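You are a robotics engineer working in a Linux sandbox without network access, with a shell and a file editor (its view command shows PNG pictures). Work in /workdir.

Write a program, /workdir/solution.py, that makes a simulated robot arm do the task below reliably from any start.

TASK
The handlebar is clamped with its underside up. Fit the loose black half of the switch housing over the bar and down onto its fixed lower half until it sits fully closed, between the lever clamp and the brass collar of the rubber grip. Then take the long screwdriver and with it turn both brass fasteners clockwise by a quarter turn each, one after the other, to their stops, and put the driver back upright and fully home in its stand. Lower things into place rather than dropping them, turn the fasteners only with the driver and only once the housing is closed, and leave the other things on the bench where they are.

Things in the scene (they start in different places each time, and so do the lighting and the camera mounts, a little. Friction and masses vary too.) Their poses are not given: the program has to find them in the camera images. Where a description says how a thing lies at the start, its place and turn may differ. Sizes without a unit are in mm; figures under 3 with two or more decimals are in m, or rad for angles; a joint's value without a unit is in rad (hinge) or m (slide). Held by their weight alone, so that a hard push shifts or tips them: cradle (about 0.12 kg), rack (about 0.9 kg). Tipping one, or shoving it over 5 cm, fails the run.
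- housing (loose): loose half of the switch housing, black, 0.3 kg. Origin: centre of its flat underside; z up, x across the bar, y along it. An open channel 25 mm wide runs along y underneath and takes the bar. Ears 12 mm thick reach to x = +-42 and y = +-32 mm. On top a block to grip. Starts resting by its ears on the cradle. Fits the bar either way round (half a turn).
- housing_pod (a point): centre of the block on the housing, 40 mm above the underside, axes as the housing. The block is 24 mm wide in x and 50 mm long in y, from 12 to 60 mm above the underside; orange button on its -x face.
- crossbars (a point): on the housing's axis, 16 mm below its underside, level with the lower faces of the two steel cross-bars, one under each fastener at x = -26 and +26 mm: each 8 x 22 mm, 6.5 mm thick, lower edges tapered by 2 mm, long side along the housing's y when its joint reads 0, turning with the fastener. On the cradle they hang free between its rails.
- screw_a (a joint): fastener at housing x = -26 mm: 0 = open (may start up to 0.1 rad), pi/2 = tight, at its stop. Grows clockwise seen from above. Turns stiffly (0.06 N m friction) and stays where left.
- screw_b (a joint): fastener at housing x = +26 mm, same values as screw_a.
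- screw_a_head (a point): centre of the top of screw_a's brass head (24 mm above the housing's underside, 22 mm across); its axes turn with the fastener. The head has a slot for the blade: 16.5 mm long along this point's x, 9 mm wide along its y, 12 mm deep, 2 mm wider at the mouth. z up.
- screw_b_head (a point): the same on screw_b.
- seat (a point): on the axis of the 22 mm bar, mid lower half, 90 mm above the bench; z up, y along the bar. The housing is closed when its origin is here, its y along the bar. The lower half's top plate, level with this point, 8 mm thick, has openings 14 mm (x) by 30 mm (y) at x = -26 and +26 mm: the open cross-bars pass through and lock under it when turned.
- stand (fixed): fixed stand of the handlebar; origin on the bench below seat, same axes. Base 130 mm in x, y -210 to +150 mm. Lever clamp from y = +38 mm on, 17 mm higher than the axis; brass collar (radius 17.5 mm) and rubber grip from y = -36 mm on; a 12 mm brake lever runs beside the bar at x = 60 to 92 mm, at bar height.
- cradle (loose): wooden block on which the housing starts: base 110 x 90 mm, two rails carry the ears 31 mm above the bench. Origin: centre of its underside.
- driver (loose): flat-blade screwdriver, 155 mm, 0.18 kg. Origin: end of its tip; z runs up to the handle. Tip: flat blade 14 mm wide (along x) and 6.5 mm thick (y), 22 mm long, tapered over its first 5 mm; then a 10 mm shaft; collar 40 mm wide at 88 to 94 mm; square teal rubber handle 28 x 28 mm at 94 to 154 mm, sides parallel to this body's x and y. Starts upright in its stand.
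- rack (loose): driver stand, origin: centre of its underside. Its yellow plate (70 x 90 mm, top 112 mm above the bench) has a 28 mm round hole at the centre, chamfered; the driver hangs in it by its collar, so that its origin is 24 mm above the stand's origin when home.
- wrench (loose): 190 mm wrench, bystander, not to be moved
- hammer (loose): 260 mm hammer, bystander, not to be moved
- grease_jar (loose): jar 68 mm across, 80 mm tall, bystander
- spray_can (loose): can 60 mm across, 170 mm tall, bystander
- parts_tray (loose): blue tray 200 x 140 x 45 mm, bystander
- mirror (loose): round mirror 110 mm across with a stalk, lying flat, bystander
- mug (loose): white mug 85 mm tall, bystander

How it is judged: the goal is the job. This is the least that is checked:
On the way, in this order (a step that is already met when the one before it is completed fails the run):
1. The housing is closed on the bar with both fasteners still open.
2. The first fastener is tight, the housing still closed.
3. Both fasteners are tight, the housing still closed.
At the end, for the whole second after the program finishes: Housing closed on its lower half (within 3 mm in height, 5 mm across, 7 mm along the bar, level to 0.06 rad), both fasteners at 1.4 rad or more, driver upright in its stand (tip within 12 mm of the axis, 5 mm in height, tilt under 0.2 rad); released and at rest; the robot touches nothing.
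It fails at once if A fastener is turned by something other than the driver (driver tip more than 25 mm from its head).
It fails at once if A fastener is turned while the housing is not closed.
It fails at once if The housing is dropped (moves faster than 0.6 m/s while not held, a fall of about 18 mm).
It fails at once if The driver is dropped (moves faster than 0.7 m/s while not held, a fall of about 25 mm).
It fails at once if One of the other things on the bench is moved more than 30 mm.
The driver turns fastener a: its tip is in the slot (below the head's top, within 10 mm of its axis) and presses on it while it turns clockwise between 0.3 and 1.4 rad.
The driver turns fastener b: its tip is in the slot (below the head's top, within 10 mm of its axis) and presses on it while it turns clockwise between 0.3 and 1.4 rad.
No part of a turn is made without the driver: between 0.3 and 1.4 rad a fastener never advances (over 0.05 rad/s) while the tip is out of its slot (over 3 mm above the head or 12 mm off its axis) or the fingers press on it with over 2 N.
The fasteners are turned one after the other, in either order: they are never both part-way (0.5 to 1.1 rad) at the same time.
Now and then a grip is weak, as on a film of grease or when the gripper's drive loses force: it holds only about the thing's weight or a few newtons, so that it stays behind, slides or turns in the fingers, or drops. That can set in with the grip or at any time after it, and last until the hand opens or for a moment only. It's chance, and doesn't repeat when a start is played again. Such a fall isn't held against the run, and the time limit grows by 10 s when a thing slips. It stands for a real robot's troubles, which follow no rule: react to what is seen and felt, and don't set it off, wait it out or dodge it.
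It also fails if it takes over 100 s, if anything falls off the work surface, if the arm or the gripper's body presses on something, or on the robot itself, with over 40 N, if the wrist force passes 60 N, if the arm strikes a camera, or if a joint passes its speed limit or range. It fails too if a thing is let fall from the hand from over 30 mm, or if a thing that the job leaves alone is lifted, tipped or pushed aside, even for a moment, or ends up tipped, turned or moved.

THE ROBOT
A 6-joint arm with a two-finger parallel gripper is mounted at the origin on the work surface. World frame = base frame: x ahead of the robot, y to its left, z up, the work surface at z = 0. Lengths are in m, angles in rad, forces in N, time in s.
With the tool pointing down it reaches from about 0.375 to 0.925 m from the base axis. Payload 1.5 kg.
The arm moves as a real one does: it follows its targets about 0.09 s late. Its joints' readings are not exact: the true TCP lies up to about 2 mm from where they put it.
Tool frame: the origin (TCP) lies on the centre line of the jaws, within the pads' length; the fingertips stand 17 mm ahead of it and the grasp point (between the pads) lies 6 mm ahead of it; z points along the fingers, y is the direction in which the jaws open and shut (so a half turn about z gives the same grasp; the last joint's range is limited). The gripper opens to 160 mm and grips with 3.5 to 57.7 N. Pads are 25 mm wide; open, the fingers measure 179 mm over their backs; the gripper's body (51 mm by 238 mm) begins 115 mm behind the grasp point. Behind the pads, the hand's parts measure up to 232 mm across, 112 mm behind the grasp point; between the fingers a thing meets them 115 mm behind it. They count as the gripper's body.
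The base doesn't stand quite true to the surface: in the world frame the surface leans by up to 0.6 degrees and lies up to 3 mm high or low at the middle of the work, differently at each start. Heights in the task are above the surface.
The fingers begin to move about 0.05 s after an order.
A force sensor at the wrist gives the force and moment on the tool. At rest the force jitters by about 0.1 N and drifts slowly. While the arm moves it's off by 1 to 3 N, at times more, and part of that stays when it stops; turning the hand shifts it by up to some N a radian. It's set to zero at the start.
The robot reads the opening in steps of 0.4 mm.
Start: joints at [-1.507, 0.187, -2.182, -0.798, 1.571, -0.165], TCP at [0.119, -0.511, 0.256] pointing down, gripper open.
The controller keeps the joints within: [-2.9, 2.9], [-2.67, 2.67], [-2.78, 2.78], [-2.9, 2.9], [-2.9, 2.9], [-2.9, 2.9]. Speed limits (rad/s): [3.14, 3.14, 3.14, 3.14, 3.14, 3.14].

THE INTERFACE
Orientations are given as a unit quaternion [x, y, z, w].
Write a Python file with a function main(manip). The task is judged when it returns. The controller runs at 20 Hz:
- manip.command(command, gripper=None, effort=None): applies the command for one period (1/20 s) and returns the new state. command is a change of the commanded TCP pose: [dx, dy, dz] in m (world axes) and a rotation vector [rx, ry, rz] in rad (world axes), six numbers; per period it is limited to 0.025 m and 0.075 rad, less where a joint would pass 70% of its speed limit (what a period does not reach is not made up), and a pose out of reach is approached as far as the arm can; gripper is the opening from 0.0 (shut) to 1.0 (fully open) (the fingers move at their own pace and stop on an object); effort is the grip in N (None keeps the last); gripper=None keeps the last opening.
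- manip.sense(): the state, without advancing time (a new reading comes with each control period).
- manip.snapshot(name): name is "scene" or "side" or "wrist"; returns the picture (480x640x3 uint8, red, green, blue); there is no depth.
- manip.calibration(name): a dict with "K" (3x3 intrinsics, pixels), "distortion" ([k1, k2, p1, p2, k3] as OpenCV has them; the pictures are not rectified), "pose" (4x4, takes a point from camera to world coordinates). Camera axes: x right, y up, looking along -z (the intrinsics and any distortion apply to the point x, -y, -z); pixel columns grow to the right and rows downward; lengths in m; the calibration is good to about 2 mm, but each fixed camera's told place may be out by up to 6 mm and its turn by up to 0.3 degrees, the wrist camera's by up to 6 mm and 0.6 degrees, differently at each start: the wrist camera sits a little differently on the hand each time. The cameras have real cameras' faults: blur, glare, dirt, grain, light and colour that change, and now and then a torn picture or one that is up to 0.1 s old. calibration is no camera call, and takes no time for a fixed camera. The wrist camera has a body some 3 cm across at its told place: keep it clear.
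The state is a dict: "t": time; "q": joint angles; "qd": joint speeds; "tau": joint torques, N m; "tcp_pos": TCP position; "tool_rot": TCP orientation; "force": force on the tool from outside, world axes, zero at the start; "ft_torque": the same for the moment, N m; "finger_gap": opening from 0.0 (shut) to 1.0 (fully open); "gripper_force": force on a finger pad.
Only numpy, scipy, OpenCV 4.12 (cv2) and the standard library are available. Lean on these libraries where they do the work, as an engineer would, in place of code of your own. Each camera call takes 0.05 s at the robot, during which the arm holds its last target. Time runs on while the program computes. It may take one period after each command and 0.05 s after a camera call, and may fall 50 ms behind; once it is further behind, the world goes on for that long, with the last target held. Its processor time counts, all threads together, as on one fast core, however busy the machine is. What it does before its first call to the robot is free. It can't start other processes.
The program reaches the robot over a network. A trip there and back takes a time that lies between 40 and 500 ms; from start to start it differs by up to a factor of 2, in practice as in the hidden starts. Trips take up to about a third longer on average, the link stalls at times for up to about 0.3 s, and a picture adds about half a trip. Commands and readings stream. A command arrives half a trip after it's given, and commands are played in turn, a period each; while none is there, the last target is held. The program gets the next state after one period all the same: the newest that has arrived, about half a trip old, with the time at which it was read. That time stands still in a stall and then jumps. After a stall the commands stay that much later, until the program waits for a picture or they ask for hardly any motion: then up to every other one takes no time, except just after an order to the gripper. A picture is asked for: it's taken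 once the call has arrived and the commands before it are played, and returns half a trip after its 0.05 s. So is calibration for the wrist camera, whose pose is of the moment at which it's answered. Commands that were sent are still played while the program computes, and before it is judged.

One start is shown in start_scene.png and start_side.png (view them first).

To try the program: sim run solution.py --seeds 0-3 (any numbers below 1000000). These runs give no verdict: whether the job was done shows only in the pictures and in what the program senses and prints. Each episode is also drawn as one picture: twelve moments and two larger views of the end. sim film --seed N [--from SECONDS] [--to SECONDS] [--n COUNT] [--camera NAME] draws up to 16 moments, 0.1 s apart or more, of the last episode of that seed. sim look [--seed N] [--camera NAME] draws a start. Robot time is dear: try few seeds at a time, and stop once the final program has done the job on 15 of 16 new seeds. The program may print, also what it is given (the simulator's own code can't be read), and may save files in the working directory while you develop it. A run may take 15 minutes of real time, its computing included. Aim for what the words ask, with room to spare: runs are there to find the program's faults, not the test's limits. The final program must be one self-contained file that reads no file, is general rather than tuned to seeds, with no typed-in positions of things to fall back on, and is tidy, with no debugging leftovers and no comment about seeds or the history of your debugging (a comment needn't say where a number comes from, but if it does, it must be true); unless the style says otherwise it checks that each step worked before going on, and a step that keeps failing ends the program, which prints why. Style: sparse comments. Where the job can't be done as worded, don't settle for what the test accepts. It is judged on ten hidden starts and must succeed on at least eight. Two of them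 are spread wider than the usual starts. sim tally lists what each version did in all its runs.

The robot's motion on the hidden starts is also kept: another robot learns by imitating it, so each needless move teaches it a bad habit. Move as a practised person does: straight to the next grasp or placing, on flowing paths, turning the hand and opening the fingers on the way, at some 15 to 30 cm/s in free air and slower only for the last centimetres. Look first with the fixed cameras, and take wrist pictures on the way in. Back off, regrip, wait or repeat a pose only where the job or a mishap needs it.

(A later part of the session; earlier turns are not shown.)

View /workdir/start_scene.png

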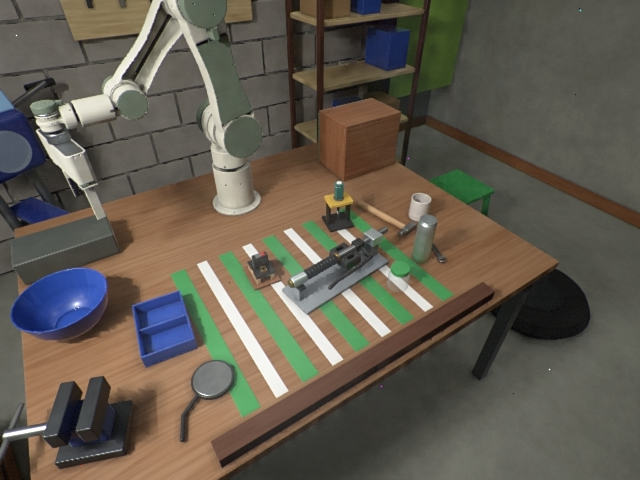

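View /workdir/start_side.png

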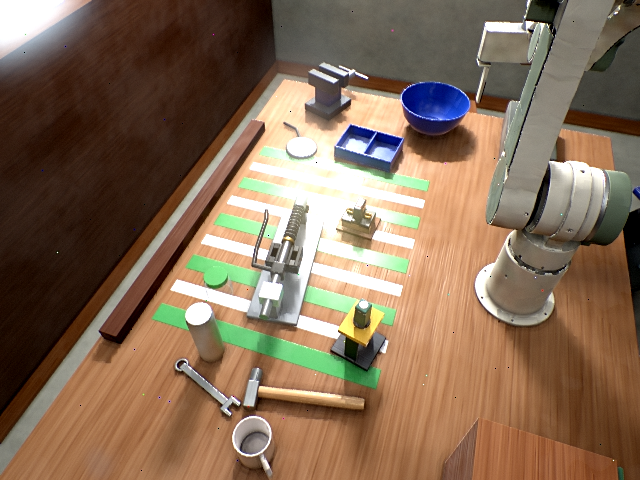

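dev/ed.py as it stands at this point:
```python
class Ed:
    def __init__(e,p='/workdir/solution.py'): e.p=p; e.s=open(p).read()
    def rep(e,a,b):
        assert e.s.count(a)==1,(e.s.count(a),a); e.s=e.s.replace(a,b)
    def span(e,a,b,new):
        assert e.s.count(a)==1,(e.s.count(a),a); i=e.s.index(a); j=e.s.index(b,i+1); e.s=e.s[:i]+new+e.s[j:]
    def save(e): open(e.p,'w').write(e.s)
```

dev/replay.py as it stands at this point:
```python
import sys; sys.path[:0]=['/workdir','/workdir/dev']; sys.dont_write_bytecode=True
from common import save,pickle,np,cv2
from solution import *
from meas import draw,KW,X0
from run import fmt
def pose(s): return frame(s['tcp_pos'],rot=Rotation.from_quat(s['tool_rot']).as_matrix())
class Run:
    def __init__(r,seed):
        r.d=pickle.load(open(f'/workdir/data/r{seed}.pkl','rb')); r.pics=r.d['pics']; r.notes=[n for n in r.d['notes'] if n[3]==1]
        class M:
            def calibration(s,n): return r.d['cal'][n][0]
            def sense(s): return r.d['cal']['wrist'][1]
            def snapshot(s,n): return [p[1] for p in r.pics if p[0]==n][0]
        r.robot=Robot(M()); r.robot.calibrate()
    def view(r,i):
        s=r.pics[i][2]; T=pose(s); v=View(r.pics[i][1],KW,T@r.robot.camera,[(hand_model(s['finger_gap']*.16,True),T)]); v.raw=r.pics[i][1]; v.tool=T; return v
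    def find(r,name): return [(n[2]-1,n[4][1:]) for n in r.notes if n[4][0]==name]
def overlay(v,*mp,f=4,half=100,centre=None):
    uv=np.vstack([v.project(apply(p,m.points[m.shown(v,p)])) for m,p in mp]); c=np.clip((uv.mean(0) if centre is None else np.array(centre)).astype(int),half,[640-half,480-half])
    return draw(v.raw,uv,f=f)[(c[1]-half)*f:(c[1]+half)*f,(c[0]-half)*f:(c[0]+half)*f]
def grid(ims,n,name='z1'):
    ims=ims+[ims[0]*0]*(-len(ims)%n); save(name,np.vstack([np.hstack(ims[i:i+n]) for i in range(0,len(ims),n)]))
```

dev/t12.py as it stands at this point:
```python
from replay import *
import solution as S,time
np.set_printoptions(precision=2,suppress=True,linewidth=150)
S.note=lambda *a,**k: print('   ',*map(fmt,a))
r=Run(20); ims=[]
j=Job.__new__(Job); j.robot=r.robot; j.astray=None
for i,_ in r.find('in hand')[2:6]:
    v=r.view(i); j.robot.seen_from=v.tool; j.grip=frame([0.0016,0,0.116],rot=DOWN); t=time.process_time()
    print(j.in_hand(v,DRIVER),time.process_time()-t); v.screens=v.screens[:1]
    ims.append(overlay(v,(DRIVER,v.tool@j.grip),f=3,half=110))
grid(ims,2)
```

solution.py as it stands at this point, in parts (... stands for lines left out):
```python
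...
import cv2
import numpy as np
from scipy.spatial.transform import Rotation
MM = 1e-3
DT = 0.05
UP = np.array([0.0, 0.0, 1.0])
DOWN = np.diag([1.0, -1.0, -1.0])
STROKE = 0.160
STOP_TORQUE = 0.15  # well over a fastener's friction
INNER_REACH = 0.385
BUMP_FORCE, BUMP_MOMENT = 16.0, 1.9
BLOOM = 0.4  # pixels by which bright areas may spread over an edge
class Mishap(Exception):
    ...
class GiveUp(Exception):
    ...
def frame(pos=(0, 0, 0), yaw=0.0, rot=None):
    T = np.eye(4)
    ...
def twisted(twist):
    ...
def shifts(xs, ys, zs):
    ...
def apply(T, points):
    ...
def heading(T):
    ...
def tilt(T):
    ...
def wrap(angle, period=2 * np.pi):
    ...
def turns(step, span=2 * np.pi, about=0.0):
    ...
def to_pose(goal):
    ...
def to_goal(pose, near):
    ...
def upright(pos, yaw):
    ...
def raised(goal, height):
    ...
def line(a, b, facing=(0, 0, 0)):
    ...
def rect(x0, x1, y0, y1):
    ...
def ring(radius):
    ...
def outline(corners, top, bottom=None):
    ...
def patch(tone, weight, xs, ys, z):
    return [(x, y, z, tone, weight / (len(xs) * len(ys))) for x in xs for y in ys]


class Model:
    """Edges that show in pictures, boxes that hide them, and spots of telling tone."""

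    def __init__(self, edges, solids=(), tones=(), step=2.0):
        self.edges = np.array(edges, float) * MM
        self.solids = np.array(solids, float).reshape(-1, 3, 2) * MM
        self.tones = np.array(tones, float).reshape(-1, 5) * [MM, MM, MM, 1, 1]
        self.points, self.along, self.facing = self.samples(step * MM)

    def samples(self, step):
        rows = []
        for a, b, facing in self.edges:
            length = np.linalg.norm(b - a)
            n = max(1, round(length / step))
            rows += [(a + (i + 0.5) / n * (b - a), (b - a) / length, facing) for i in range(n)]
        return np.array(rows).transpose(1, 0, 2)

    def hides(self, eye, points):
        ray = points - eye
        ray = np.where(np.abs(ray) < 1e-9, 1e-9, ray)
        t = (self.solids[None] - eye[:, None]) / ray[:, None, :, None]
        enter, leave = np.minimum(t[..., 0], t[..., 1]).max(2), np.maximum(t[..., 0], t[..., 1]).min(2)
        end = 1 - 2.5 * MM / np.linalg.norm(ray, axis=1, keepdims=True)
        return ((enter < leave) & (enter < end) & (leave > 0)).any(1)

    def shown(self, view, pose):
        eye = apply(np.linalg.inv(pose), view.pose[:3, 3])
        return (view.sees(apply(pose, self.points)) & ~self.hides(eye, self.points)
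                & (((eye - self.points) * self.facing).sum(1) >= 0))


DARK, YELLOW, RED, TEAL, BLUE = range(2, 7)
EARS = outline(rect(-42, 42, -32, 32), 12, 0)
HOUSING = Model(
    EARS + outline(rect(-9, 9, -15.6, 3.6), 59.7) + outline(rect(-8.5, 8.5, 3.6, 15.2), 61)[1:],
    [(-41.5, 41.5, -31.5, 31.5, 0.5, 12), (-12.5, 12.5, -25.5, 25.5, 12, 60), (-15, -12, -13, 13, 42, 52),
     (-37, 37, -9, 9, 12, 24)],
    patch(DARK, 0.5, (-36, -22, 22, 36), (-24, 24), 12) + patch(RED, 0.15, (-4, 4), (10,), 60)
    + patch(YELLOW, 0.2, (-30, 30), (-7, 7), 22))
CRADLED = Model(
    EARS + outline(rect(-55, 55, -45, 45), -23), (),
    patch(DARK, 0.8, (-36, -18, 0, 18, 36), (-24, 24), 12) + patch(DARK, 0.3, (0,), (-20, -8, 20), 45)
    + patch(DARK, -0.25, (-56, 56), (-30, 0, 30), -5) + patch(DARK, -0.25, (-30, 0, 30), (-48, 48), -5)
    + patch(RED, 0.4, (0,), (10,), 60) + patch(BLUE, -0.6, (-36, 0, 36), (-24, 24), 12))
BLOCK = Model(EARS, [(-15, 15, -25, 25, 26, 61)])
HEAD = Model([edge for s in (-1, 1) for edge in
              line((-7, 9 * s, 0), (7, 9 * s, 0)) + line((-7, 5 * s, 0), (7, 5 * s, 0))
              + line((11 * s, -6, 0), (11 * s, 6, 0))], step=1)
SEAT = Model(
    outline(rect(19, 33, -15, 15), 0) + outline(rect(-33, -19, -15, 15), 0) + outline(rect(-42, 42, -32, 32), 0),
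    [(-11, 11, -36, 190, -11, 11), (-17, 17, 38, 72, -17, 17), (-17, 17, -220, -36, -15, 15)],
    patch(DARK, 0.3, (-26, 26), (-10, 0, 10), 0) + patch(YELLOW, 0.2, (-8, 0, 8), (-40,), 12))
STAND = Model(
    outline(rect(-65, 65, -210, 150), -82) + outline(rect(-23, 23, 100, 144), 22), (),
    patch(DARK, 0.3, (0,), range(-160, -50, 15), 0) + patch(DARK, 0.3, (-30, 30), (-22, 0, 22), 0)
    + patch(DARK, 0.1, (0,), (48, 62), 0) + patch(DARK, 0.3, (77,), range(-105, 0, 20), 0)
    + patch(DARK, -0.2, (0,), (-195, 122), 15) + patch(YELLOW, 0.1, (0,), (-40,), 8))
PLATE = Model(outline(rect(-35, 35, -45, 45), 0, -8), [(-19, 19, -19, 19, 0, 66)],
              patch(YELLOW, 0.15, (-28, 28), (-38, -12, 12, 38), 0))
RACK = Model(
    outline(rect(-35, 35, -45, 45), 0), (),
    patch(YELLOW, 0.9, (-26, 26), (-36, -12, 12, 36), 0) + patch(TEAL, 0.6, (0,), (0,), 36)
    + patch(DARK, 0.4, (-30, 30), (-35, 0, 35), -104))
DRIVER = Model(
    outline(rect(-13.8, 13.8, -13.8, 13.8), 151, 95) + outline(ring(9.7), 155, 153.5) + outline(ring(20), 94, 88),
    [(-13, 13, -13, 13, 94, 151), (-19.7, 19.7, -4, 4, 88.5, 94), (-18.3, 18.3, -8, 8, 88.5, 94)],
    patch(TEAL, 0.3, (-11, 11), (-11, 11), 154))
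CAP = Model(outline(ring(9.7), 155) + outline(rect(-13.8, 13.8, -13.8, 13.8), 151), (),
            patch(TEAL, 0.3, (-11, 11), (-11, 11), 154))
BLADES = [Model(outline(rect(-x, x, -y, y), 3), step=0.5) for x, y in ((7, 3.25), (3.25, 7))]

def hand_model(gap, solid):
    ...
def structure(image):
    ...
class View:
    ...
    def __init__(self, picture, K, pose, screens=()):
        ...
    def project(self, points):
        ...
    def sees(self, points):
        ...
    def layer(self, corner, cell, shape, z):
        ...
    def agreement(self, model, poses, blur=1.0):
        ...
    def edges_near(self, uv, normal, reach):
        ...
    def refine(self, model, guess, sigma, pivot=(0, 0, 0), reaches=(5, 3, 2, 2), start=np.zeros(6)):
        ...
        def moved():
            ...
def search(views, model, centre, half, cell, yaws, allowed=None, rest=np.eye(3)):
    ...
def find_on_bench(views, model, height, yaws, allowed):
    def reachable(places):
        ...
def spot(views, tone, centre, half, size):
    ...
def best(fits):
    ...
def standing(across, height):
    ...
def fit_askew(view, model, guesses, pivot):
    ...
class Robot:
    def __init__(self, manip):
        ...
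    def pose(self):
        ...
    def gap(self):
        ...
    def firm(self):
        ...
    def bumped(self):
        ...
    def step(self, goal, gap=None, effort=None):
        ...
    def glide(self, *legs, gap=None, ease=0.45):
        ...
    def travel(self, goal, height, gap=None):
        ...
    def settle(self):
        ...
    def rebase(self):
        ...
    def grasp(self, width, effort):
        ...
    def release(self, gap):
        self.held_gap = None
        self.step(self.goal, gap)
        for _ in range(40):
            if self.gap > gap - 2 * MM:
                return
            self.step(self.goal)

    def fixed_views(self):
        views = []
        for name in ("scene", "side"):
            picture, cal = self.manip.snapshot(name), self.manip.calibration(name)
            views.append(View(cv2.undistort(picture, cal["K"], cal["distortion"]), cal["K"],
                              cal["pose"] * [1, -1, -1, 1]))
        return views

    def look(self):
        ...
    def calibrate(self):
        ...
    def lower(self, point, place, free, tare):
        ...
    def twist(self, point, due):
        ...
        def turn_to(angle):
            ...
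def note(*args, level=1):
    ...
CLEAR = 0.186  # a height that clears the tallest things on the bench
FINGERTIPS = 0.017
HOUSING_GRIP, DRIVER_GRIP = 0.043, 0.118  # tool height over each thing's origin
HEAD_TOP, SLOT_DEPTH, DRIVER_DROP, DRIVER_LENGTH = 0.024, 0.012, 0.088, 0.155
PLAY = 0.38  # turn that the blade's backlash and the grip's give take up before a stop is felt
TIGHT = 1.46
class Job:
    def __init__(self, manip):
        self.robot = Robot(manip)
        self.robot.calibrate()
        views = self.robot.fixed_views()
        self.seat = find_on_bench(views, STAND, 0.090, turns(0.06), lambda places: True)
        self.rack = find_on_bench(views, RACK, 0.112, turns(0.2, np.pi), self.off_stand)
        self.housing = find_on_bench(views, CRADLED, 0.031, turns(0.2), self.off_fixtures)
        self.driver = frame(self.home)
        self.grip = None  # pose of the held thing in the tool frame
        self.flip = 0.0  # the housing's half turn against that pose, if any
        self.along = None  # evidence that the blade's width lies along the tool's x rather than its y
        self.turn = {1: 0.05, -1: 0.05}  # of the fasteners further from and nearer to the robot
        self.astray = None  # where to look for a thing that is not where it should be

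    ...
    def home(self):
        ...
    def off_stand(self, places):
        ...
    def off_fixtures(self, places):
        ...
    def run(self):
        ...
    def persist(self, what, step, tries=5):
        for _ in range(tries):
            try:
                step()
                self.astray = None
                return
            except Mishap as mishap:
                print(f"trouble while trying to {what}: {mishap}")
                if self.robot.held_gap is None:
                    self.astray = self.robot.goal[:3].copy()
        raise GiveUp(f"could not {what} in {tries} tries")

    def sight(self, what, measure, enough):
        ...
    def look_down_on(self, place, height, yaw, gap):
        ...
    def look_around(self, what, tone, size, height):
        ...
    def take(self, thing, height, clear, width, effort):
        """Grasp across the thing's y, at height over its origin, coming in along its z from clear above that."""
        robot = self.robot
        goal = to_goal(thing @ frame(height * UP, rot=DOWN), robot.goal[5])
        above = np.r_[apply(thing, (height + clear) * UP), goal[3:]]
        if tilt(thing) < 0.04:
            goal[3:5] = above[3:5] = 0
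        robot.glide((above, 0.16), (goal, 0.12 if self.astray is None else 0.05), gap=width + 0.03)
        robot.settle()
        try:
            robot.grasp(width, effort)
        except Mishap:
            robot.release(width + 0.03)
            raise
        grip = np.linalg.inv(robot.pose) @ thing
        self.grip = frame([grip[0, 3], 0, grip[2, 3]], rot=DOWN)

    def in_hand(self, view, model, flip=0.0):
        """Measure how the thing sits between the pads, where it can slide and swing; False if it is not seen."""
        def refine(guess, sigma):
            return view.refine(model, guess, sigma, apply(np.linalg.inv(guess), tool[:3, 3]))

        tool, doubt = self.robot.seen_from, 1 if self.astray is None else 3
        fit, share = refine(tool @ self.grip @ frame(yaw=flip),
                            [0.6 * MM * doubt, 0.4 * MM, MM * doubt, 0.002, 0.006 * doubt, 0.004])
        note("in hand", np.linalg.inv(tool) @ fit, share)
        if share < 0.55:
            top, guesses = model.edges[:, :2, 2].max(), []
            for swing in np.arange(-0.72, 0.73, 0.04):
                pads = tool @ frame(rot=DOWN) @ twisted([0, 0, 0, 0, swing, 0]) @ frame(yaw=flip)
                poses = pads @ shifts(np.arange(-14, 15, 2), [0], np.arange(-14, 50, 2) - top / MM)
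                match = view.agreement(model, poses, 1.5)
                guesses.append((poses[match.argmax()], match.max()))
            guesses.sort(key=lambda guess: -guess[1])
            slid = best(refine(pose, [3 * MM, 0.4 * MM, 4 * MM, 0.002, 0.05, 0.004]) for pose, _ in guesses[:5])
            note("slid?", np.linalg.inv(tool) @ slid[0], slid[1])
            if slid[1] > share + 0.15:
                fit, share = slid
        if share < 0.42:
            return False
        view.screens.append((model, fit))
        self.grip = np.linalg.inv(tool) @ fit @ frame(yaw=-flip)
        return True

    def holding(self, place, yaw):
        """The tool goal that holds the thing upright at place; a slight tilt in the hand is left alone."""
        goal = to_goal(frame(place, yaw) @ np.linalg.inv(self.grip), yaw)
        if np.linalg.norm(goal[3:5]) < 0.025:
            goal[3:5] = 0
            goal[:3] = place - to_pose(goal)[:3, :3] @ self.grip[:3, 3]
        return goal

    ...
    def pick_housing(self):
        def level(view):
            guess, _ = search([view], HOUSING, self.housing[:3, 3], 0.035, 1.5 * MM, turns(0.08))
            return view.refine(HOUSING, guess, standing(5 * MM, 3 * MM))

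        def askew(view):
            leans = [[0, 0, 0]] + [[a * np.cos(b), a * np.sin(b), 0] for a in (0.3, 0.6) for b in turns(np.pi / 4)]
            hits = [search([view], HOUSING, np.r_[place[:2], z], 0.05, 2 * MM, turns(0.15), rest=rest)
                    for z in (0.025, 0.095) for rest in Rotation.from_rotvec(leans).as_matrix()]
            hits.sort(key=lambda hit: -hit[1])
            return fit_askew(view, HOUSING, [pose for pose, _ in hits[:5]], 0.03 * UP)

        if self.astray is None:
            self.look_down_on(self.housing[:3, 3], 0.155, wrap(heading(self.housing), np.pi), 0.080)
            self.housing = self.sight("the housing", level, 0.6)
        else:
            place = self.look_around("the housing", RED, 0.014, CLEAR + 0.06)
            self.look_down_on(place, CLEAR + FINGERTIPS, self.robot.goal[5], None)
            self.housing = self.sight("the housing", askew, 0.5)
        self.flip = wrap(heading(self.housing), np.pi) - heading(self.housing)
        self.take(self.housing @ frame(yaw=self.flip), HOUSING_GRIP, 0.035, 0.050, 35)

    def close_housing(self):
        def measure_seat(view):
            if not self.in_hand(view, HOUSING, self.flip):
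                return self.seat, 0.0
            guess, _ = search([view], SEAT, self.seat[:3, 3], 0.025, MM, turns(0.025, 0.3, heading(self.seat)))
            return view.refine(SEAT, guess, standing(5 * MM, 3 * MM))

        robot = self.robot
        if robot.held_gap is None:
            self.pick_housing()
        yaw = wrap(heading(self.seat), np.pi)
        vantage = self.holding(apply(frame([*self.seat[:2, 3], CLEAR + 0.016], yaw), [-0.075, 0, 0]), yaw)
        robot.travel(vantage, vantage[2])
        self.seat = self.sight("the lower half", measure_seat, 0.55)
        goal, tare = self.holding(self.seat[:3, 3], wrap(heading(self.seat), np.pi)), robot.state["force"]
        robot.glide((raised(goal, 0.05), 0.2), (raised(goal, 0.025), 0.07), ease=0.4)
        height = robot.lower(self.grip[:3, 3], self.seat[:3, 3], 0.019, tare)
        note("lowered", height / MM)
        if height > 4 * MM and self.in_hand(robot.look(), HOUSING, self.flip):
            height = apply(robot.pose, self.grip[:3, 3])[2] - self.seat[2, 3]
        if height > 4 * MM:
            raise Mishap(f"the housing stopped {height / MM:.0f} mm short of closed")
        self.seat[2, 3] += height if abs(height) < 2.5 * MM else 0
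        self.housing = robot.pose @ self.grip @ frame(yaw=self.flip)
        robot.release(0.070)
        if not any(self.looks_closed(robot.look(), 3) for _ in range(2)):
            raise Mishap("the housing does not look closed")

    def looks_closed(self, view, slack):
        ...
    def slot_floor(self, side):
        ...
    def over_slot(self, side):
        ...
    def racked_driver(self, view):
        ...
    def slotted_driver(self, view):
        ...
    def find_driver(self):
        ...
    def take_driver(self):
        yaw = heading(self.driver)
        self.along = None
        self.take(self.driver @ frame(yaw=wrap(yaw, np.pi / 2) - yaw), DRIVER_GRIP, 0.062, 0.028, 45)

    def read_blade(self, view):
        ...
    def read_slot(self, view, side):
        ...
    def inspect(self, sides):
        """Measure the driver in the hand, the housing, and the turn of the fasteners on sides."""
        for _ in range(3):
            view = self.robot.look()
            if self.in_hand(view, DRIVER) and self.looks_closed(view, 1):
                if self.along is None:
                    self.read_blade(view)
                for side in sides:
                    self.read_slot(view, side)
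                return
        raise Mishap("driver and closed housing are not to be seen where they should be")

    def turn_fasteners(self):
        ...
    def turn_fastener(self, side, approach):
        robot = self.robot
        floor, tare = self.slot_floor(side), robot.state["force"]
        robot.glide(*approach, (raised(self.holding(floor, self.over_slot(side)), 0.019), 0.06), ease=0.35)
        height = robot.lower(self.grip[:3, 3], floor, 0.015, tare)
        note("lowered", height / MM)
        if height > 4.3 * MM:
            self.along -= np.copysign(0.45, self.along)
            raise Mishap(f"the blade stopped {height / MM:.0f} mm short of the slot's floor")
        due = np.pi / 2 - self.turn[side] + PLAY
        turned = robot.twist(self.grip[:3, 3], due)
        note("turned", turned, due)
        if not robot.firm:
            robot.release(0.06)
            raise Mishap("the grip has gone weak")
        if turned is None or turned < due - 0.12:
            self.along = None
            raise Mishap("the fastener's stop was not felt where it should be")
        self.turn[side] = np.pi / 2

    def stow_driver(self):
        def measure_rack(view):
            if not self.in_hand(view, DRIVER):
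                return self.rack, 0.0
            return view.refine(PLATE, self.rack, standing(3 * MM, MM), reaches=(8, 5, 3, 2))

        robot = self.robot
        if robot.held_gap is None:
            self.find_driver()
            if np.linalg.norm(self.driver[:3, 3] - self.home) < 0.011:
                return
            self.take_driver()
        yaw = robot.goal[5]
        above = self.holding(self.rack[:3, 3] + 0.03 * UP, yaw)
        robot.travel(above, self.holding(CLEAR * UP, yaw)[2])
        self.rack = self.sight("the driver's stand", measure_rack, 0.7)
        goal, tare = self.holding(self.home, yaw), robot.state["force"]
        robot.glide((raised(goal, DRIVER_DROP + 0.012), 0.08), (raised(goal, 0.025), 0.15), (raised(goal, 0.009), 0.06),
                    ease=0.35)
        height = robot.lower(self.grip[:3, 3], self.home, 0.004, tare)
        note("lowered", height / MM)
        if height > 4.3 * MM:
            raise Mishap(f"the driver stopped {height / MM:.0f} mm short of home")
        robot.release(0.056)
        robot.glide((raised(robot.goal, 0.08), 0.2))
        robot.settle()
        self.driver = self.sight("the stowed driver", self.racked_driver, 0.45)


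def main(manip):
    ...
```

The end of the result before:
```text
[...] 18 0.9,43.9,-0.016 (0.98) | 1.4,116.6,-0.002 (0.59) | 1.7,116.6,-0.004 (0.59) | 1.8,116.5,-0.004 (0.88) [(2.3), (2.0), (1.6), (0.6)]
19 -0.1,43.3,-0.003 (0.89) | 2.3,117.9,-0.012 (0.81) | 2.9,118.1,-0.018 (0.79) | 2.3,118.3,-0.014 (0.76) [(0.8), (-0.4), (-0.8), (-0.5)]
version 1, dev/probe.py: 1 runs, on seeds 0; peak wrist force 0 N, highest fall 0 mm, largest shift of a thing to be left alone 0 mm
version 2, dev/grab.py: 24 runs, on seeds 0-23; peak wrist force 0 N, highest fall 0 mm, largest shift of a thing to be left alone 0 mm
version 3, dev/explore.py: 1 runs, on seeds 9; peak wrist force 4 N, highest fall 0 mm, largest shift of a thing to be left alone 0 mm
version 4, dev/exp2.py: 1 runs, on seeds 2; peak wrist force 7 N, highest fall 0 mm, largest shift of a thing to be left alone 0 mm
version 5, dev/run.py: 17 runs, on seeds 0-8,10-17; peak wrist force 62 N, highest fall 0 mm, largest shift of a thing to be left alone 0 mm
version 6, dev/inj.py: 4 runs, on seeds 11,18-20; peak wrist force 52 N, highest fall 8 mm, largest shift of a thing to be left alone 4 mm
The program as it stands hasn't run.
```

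```bash
cd /workdir/dev && cat > e2.py <<'E'
from ed import Ed
e=Ed()
e.rep("""        self.grip = None  # pose of the held thing in the tool frame
        self.flip = 0.0  # the housing's half turn against that pose, if any
""","""        self.load, self.grip = None, None  # model of the held thing, and its pose in the tool frame
        self.flip = 0.0  # the thing's half turn against that pose, if any
""")
e.rep("""                    self.astray = self.robot.goal[:3].copy()
""","""                    self.astray = self.robot.goal[:3].copy()
                else:
                    self.in_hand(self.robot.look())
""")
e.rep("def in_hand(self, view, model, flip=0.0):","def in_hand(self, view):")
e.rep("""        tool, doubt = self.robot.seen_from, 1 if self.astray is None else 3
""","""        model, flip, tool = self.load, self.flip, self.robot.seen_from
        doubt = 1 if self.astray is None else 3
""")
e.rep("[3 * MM, 0.4 * MM, 4 * MM, 0.002, 0.05, 0.004]) for pose","[3 * MM, 0.4 * MM, 4 * MM, 0.015, 0.05, 0.004]) for pose")
e.rep("share + 0.15:","share + 0.2:")
e.s=e.s.replace(", HOUSING, self.flip)",")").replace("in_hand(view, DRIVER)","in_hand(view)")
e.rep("""        self.flip = wrap(heading(self.housing), np.pi) - heading(self.housing)
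""","""        self.load, self.flip = HOUSING, wrap(heading(self.housing), np.pi) - heading(self.housing)
""")
e.rep("""        self.along = None
        self.take(self.driver @ frame(yaw=wrap(yaw, np.pi / 2) - yaw), DRIVER_GRIP, 0.062, 0.028, 45)
""","""        self.load, self.flip, self.along = DRIVER, 0.0, None
        self.take(self.driver @ frame(yaw=wrap(yaw, np.pi / 2) - yaw), DRIVER_GRIP, 0.062, 0.028, 45)

    @property
    def slid(self):
        return tilt(self.grip) > 0.2 or self.grip[2, 3] > DRIVER_GRIP + 0.018
""")
e.rep("""            if self.in_hand(view) and self.looks_closed(view, 1):
                if self.along is None:""","""            seen = self.in_hand(view)
            if seen and self.slid:
                raise Mishap("the driver has slid in the fingers")
            if seen and self.looks_closed(view, 1):
                if self.along is None:""")
e.rep("""        robot = self.robot
        if robot.held_gap is None:
            self.find_driver()
            self.take_driver()
        yaw = self.over_slot(1)
""","""        robot = self.robot
        if robot.held_gap is not None and self.slid:
            self.stow_driver()
            self.astray = None
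        if robot.held_gap is None:
            self.find_driver()
            self.take_driver()
        yaw = self.over_slot(1)
""")
e.rep("""        due = np.pi / 2 - self.turn[side] + PLAY
""","""        if not robot.firm:
            robot.regrip()
        due = np.pi / 2 - self.turn[side] + PLAY
""")
e.rep("""        if not robot.firm:
            robot.release(0.06)
            raise Mishap("the grip has gone weak")
        if turned is None or turned < due - 0.12:
""","""        firm = robot.firm
        if not firm or (turned is not None and height < -6 * MM):  # the fingers gave way or slid down the handle
            robot.regrip()
        if not firm or turned is None or turned < due - 0.12:
""")
e.rep("""    def fixed_views(self):""","""    def regrip(self):
        \"\"\"Renew the grip on a thing that stands on its own.\"\"\"
        width = self.held_gap
        self.release(width + 0.010)
        self.grasp(width, self.effort)

    def fixed_views(self):""")
e.save()
E
python3 e2.py && sed -i 's/j.in_hand(v,DRIVER)/j.in_hand(v)/; s/j.astray=None/j.astray=None; j.load=DRIVER; j.flip=0/' t12.py && sed -i "s/\[2:6\]/[2:9]/" t12.py && python3 t12.py
```

```text
    cal 1.000 [ 0. -0.  0.]
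    in hand [  1.7  -0.  116.1] [ 0.    -0.     3.142] 0.143
    slid? [ 67.7  -2.9 149.6] [ 0.01  -0.496 -3.122] 0.708
True 0.3201642680000001
    in hand [  1.5   0.  115.8] [ 0.    -0.     3.142] 0.143
    slid? [ 53.4   1.  160.5] [-0.002 -0.405  3.137] 0.617
True 0.32485975499999986
    in hand [  1.7  -0.  116.2] [0.    0.    3.142] 0.131
    slid? [ 58.9  -1.  157.3] [ 0.004 -0.441 -3.133] 0.561
True 0.33661694099999995
    in hand [  1.7  -0.  116.1] [0.    0.    3.142] 0.155
    slid? [ 59.3  -3.8 156.9] [ 0.012 -0.443 -3.115] 0.642
True 0.325908101
    in hand [  1.7  -0.  116.1] [0.    0.    3.142] 0.119
    slid? [ 53.2  -3.2 158.9] [ 0.009 -0.397 -3.12 ] 0.585
True 0.3216053040000002
    in hand [  1.7  -0.1 116.1] [0.    0.    3.142] 0.131
    slid? [ 59.2  -3.8 157.1] [ 0.012 -0.443 -3.115] 0.632
True 0.30852599199999986
    in hand [  1.7  -0.  116.1] [0.    0.    3.142] 0.143
    slid? [ 53.1  -3.2 158.9] [ 0.009 -0.397 -3.12 ] 0.585
True 0.3154071789999997
```

```bash
cd /workdir/dev && cat > t14.py <<'E'
from replay import *
import solution as S,time
np.set_printoptions(precision=2,suppress=True,linewidth=150)
base=outline(rect(-13.8, 13.8, -13.8, 13.8), 151, 95) + outline(ring(9.7), 155, 153.5) + outline(ring(20), 94, 88)
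sol=[(-13, 13, -13, 13, 94, 151), (-19.7, 19.7, -4, 4, 88.5, 94), (-18.3, 18.3, -8, 8, 88.5, 94)]
long=[e for s in (-1,1) for e in line((13.8,13.8*s,96),(13.8,13.8*s,148))]
shaft=[e for s in (-1,1) for e in line((0,5*s,24),(0,5*s,86))]
M2=Model(base+long+shaft,sol)
M3=Model(base+shaft,sol)
out=[]
S.note=lambda *a,**k: out.append(a) 
def show(a): T=a[1]; e=Rotation.from_matrix(T[:3,:3]).as_euler('zyx'); return '%5.1f %4.1f %5.1f %6.3f (%.2f)'%(*(T[:3,3]*1e3),e[1],a[2])
for seed,sl in [(20,slice(1,8)),(1,slice(1,4)),(3,slice(1,4)),(12,slice(1,4)),(18,slice(1,4)),(19,slice(1,4))]:
  r=Run(seed); j=Job.__new__(Job); j.robot=r.robot; j.astray=None; j.flip=0; print(seed); ims=[]
  for i,a in r.find('in hand')[sl]:
    row=[]
    for M in (DRIVER,M2,M3):
        v=r.view(i); j.robot.seen_from=v.tool; j.grip=frame([0.000,0,0.118],rot=DOWN); j.load=M
        j.in_hand(v); row.append(show(out[-1])+('*' if out[-1][0]!='in hand' else ' '))
        v.screens=v.screens[:1]
        if M is M2: ims.append(overlay(v,(M,v.tool@j.grip),f=2,half=150))
    print('  ',' | '.join(row))
  if seed==20: grid(ims[:4],2)
E
python3 t14.py
```

View /workdir/pics/z1.png

```text
20
     1.2  0.0 117.3 -0.007 (0.79)  |   1.1 -0.1 117.2 -0.006 (0.84)  |   1.2  0.0 117.3 -0.007 (0.79) 
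    67.7 -2.9 149.6 -0.496 (0.71)* |  68.8 -4.9 150.5 -0.509 (0.85)* |  67.9 -2.5 150.6 -0.501 (0.57)*
    53.4  1.0 160.5 -0.405 (0.62)* | -39.4  2.7 162.8  0.241 (0.66)* | -39.6  0.4 164.3  0.238 (0.56)*
    58.9 -1.0 157.3 -0.441 (0.56)* | -40.0  3.2 162.8  0.246 (0.61)* | -62.6  0.5 157.9  0.383 (0.46)*
    59.3 -3.8 156.9 -0.443 (0.64)* | -40.0  3.2 162.7  0.247 (0.61)* | -59.8 -0.0 159.8  0.361 (0.45)*
    53.2 -3.2 158.9 -0.397 (0.58)* | -40.0  3.3 162.6  0.247 (0.61)* | -40.0  0.3 164.0  0.243 (0.46)*
    59.2 -3.8 157.1 -0.443 (0.63)* | -39.4  2.9 162.5  0.242 (0.63)* | -40.0  0.4 164.0  0.243 (0.47)*
1
    -0.5  0.0 117.3 -0.001 (0.61)  |  -0.7  0.0 117.8 -0.002 (0.79)  |  -0.5  0.0 117.3 -0.001 (0.61) 
     0.6 -0.3 121.6 -0.025 (0.73)* |  -0.8  0.1 117.9 -0.001 (0.77)  |   0.6 -0.3 121.6 -0.025 (0.73)*
    -0.5 -0.0 117.6  0.000 (0.72)  |  -0.6  0.1 118.1 -0.001 (0.81)  |  -0.5 -0.0 117.6  0.000 (0.72) 
3
     0.4  0.3 117.1 -0.005 (0.66)  |   0.1  0.1 117.4 -0.004 (0.72)  |   0.4  0.3 117.1 -0.005 (0.66) 
     3.4 -0.9 121.9 -0.046 (0.82)* |   0.1  0.1 117.4 -0.004 (0.60)  |   3.5 -0.9 121.9 -0.046 (0.82)*
     0.2  0.3 116.9 -0.004 (0.88)  |   0.2  0.2 117.0 -0.003 (0.74)  |   0.2  0.3 116.9 -0.004 (0.88) 
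12
    -0.2 -0.0 117.0 -0.004 (0.59)  |  -0.7 -0.1 117.7 -0.002 (0.66)  |  -0.2 -0.0 117.0 -0.004 (0.59) 
    -0.2  0.0 117.0 -0.004 (0.57)  |  -0.6  0.0 117.2 -0.002 (0.64)  |  -0.2  0.0 117.0 -0.004 (0.57) 
     0.0  0.0 116.6 -0.004 (0.82)  |  -0.5 -0.0 117.3 -0.003 (0.77)  |   0.0  0.0 116.6 -0.004 (0.82) 
18
     3.8 -1.1 121.4 -0.038 (0.74)* |   0.3 -0.0 118.2 -0.001 (0.58)  |   3.9 -0.9 121.7 -0.040 (0.74)*
     3.9 -1.2 120.8 -0.036 (0.74)* |   0.1 -0.0 118.3  0.000 (0.58)  |   3.9 -1.3 120.8 -0.037 (0.75)*
     0.3  0.4 118.1  0.001 (0.66)  |   0.2 -0.0 118.4 -0.000 (0.65)  |   0.3  0.4 118.1  0.001 (0.66) 
19
     1.0  0.4 118.1 -0.004 (0.66)  |   1.0  0.2 118.0 -0.003 (0.76)  |   1.0  0.4 118.1 -0.004 (0.66) 
     0.4  0.4 118.1 -0.001 (0.62)  |   0.8  0.2 118.0 -0.002 (0.69)  |   0.4  0.4 118.1 -0.001 (0.62) 
     0.6  0.3 117.9 -0.001 (0.86)  |   0.2 -0.0 118.3  0.000 (0.72)  |   0.6  0.3 117.9 -0.001 (0.86)
```

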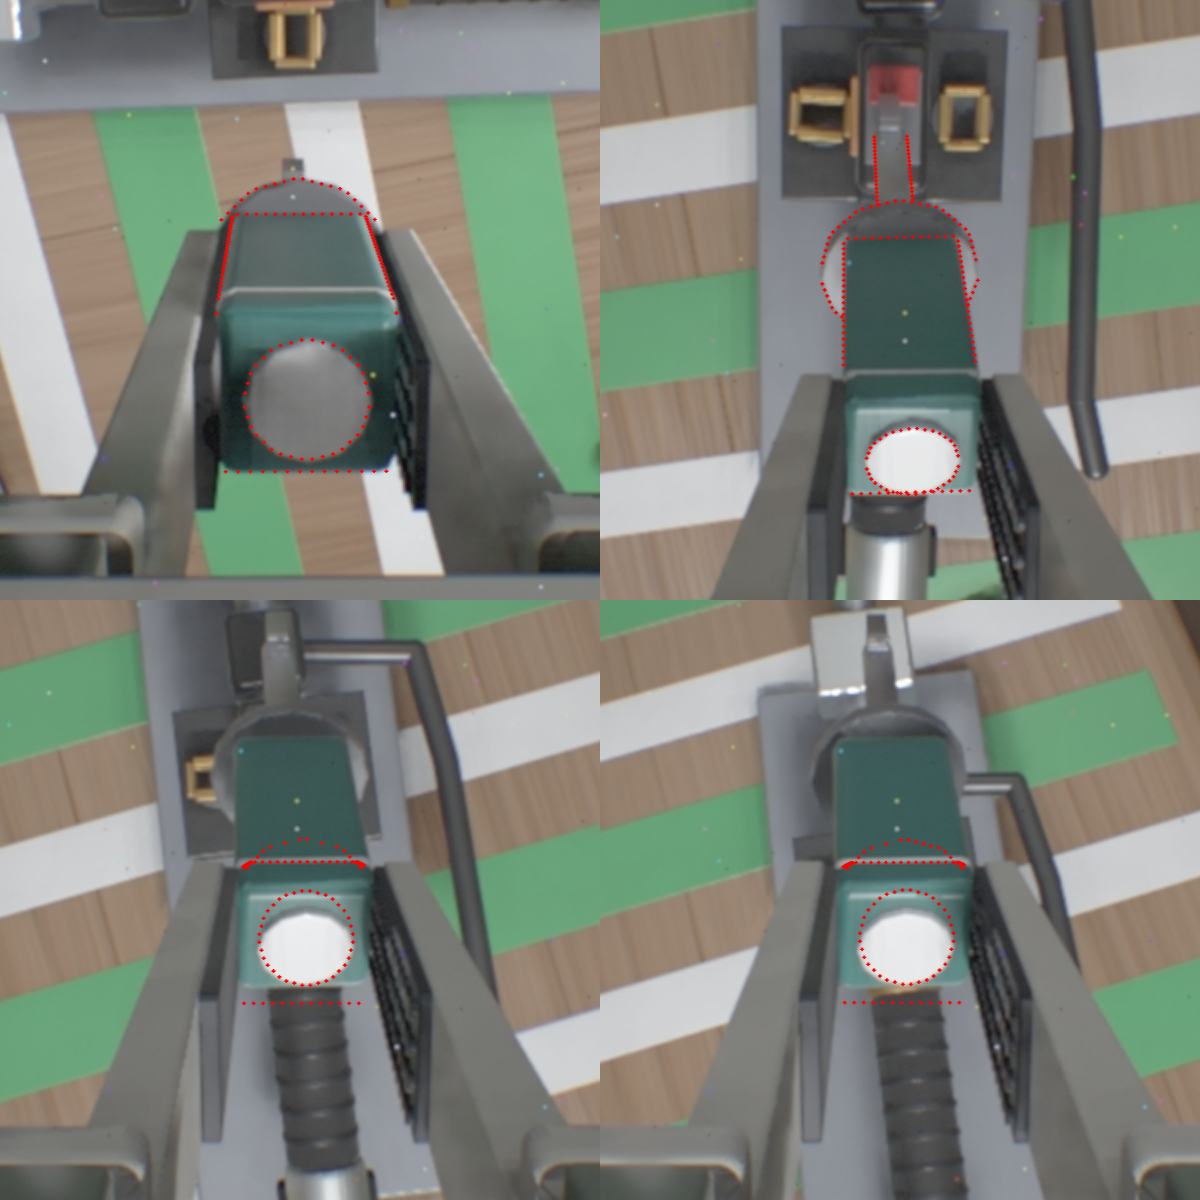

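```bash
cd /workdir/dev && cat > e3.py <<'E'
from ed import Ed
e=Ed()
e.rep("""    outline(rect(-13.8, 13.8, -13.8, 13.8), 151, 95) + outline(ring(9.7), 155, 153.5) + outline(ring(20), 94, 88),
""","""    outline(rect(-13.8, 13.8, -13.8, 13.8), 151, 95) + outline(ring(9.7), 155, 153.5) + outline(ring(20), 94, 88)
    + [edge for s in (-1, 1) for edge in
       line((13.8, 13.8 * s, 96), (13.8, 13.8 * s, 148)) + line((0, 5 * s, 24), (0, 5 * s, 86))],
""")
e.rep("""        return (view.sees(apply(pose, self.points)) & ~self.hides(eye, self.points)
                & (((eye - self.points) * self.facing).sum(1) >= 0))
""","""        ray = eye - self.points
        end_on = np.abs((ray * self.along).sum(1)) > 0.96 * np.linalg.norm(ray, axis=1)
        return (view.sees(apply(pose, self.points)) & ~self.hides(eye, self.points) & ~end_on
                & ((ray * self.facing).sum(1) >= 0))
""")
e.span("    def in_hand(self","    def holding(self",'''    def in_hand(self, view):
        """Measure how the thing sits between the pads, where it can slide and swing; False if it is not seen."""
        def refine(guess, sigma, reaches=(5, 3, 2, 2)):
            return view.refine(model, guess, sigma, apply(np.linalg.inv(guess), tool[:3, 3]), reaches)

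        def support(fit):
            return fit[1] * np.sqrt(model.shown(view, fit[0]).sum())

        model, tool, flip = self.load, self.robot.seen_from, frame(yaw=self.flip)
        doubt = 1 if self.astray is None else 3
        fit, share = refine(tool @ self.grip @ flip, [0.6 * MM * doubt, 0.4 * MM, MM * doubt, 0.002, 0.006 * doubt, 0.004])
        note("in hand", np.linalg.inv(tool) @ fit, share)
        if share < 0.5:
            slides = shifts(np.arange(-14, 15, 2), [0], np.arange(-14, 50, 2) - model.edges[:, :2, 2].max() / MM)
            guesses = []
            for swing in np.arange(-0.72, 0.73, 0.04):
                poses = tool @ frame(rot=DOWN) @ twisted([0, 0, 0, 0, swing, 0]) @ flip @ slides
                guesses.append(best(zip(poses, view.agreement(model, poses, 1.5))))
            slid = max((refine(pose, [3 * MM, 0.5 * MM, 4 * MM, 0.025, 0.06, 0.006], (8, 6, 4, 3, 2, 2))
                        for pose, _ in sorted(guesses, key=support)[-10:]), key=support)
            note("slid?", np.linalg.inv(tool) @ slid[0], slid[1])
            if slid[1] > share + 0.2:
                fit, share = slid
        if share < 0.42:
            return False
        view.screens.append((model, fit))
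        self.grip = np.linalg.inv(tool) @ fit @ flip.T
        return True

''')
e.save()
E
python3 e3.py; cat > t14.py <<'E'
from replay import *
import solution as S,time
np.set_printoptions(precision=2,suppress=True,linewidth=150)
out=[]
S.note=lambda *a,**k: out.append(a) 
def show(a): T=a[1]; e=Rotation.from_matrix(T[:3,:3]).as_euler('zyx'); return '%5.1f %4.1f %5.1f %6.3f (%.2f)'%(*(T[:3,3]*1e3),e[1],a[2])
for seed in [20,0,1,3,4,5,6,7,8,10,11,12,13,14,15,16,17,18,19]:
  r=Run(seed); j=Job.__new__(Job); j.robot=r.robot; j.astray=None; j.flip=0; row=[]
  for i,a in r.find('in hand')[1:8]:
        v=r.view(i); j.robot.seen_from=v.tool; j.grip=frame([0.000,0,0.118],rot=DOWN); j.load=DRIVER
        j.in_hand(v); row.append(show(out[-1])+('*' if out[-1][0]!='in hand' else ' '))
  for nm in ('the driver','the stowed driver'):
    for i,a in r.find(nm)[-1:]:
        v=r.view(i); j.rack=r.find('rack')[0][1][0]; p,s=j.racked_driver(v); row.append('d %.1f (%.2f was %.2f)'%(np.linalg.norm(p[:3,3]-a[0][:3,3])*1e3,s,a[1]))
  print('%2d'%seed,'|'.join(row))
E
python3 t14.py
```

```text
20   1.1 -0.1 117.2 -0.006 (0.85) | 68.4 -5.2 150.0 -0.503 (0.85)*| 60.0 -6.6 153.9 -0.442 (0.78)*| 58.9 -6.5 156.1 -0.437 (0.77)*| 59.0 -6.5 156.2 -0.438 (0.78)*| 57.9 -6.4 154.9 -0.423 (0.76)*| 57.8 -6.4 154.7 -0.422 (0.75)*|d 0.8 (0.86 was 0.83)
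 0   0.1  0.1 118.6  0.001 (0.68) |  0.2  0.1 118.5  0.001 (0.67) |  0.1  0.2 118.2  0.002 (0.63) |d 0.2 (0.75 was 0.78)|d 4.2 (0.83 was 0.79)
 1  -0.7  0.0 117.8 -0.002 (0.80) | -0.8  0.1 117.9 -0.001 (0.77) | -0.6  0.1 118.1 -0.001 (0.82) |d 0.1 (0.88 was 0.78)|d 4.9 (0.84 was 0.78)
 3   0.1  0.1 117.4 -0.004 (0.72) |  0.0  0.1 117.4 -0.004 (0.58) |  0.1  0.2 117.0 -0.003 (0.74) |d 1.3 (0.74 was 0.65)|d 3.7 (0.81 was 0.80)
 4  -0.2 -0.0 118.6  0.001 (0.82) | -0.1  0.0 118.6  0.001 (0.83) | -0.1 -0.0 118.4  0.002 (0.66) |d 0.4 (0.83 was 0.80)|d 4.0 (0.85 was 0.89)
 5  -0.1 -0.0 117.8  0.000 (0.78) |  0.1  0.0 117.8 -0.001 (0.75) |  0.2  0.2 117.5 -0.001 (0.70) |d 0.1 (0.75 was 0.75)|d 4.1 (0.68 was 0.86)
 6  -0.3  0.3 118.6  0.002 (0.74) | -0.3  0.3 118.5  0.003 (0.82) | -0.3 -0.0 118.4  0.003 (0.69) |d 0.4 (0.68 was 0.65)|d 2.6 (0.75 was 0.72)
 7   0.8 -0.1 117.9 -0.004 (0.86) |  0.7 -0.0 118.0 -0.004 (0.81) |  0.2 -0.0 117.9 -0.001 (0.75) |d 0.2 (0.83 was 0.82)|d 0.4 (0.75 was 0.78)
 8  -0.5  0.1 118.3 -0.000 (0.79) | -0.5  0.1 118.4 -0.000 (0.81) | -0.5 -0.0 118.1  0.002 (0.60) |d 0.3 (0.84 was 0.84)|d 0.8 (0.89 was 0.92)
10  -0.2  0.1 118.5  0.001 (0.87) | -0.1  0.2 118.4 -0.000 (0.84) | -0.2  0.1 118.3  0.001 (0.76) |d 0.2 (0.71 was 0.71)|d 0.3 (0.85 was 0.86)
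11  -0.1 -0.0 118.4  0.000 (0.62) | -0.5 -0.2 118.3  0.000 (0.74) | -0.3 -0.2 118.5  0.000 (0.69) |d 0.3 (0.87 was 0.86)|d 0.1 (0.83 was 0.83)
12  -0.7 -0.1 117.7 -0.002 (0.63) | -0.7 -0.0 117.0 -0.001 (0.64) | -0.5  0.0 117.2 -0.003 (0.77) |d 0.2 (0.78 was 0.78)|d 0.6 (0.82 was 0.87)
13  -0.4 -0.2 118.6  0.002 (0.78) | -0.3 -0.2 118.6  0.001 (0.72) | -0.2  0.1 118.2  0.001 (0.65) |d 0.2 (0.84 was 0.85)|d 0.7 (0.83 was 0.88)
14   0.1 -0.2 118.0 -0.002 (0.75) | -0.4 -0.0 118.3  0.000 (0.71) | -0.1  0.0 117.9 -0.001 (0.77) |d 0.4 (0.84 was 0.84)|d 0.3 (0.92 was 0.91)
15  -0.3  0.4 118.3 -0.001 (0.66) | -0.1  0.4 118.0 -0.002 (0.62) | -0.2  0.5 117.9 -0.000 (0.70) |d 0.7 (0.74 was 0.73)|d 0.4 (0.77 was 0.85)
16  -0.2 -0.1 117.7 -0.001 (0.78) | -0.0 -0.0 118.1 -0.001 (0.70) | -0.2 -0.0 117.9 -0.002 (0.81) |d 0.1 (0.94 was 0.94)|d 0.4 (0.88 was 0.89)
17   0.1  0.1 118.8  0.001 (0.77) |  0.1  0.2 118.8  0.001 (0.75) |  0.0  0.1 118.6  0.002 (0.75) |d 0.5 (0.85 was 0.82)|d 0.9 (0.71 was 0.76)
18   0.3 -0.0 118.2 -0.001 (0.58) |  0.1 -0.0 118.3  0.000 (0.58) |  0.2 -0.0 118.4  0.000 (0.64) |d 0.3 (0.90 was 0.88)|d 0.3 (0.77 was 0.79)
19   1.0  0.1 118.0 -0.003 (0.73) |  0.8  0.2 118.0 -0.002 (0.70) |  0.2  0.0 118.3 -0.000 (0.72) |d 0.2 (0.74 was 0.71)|d 0.2 (0.80 was 0.85)
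```

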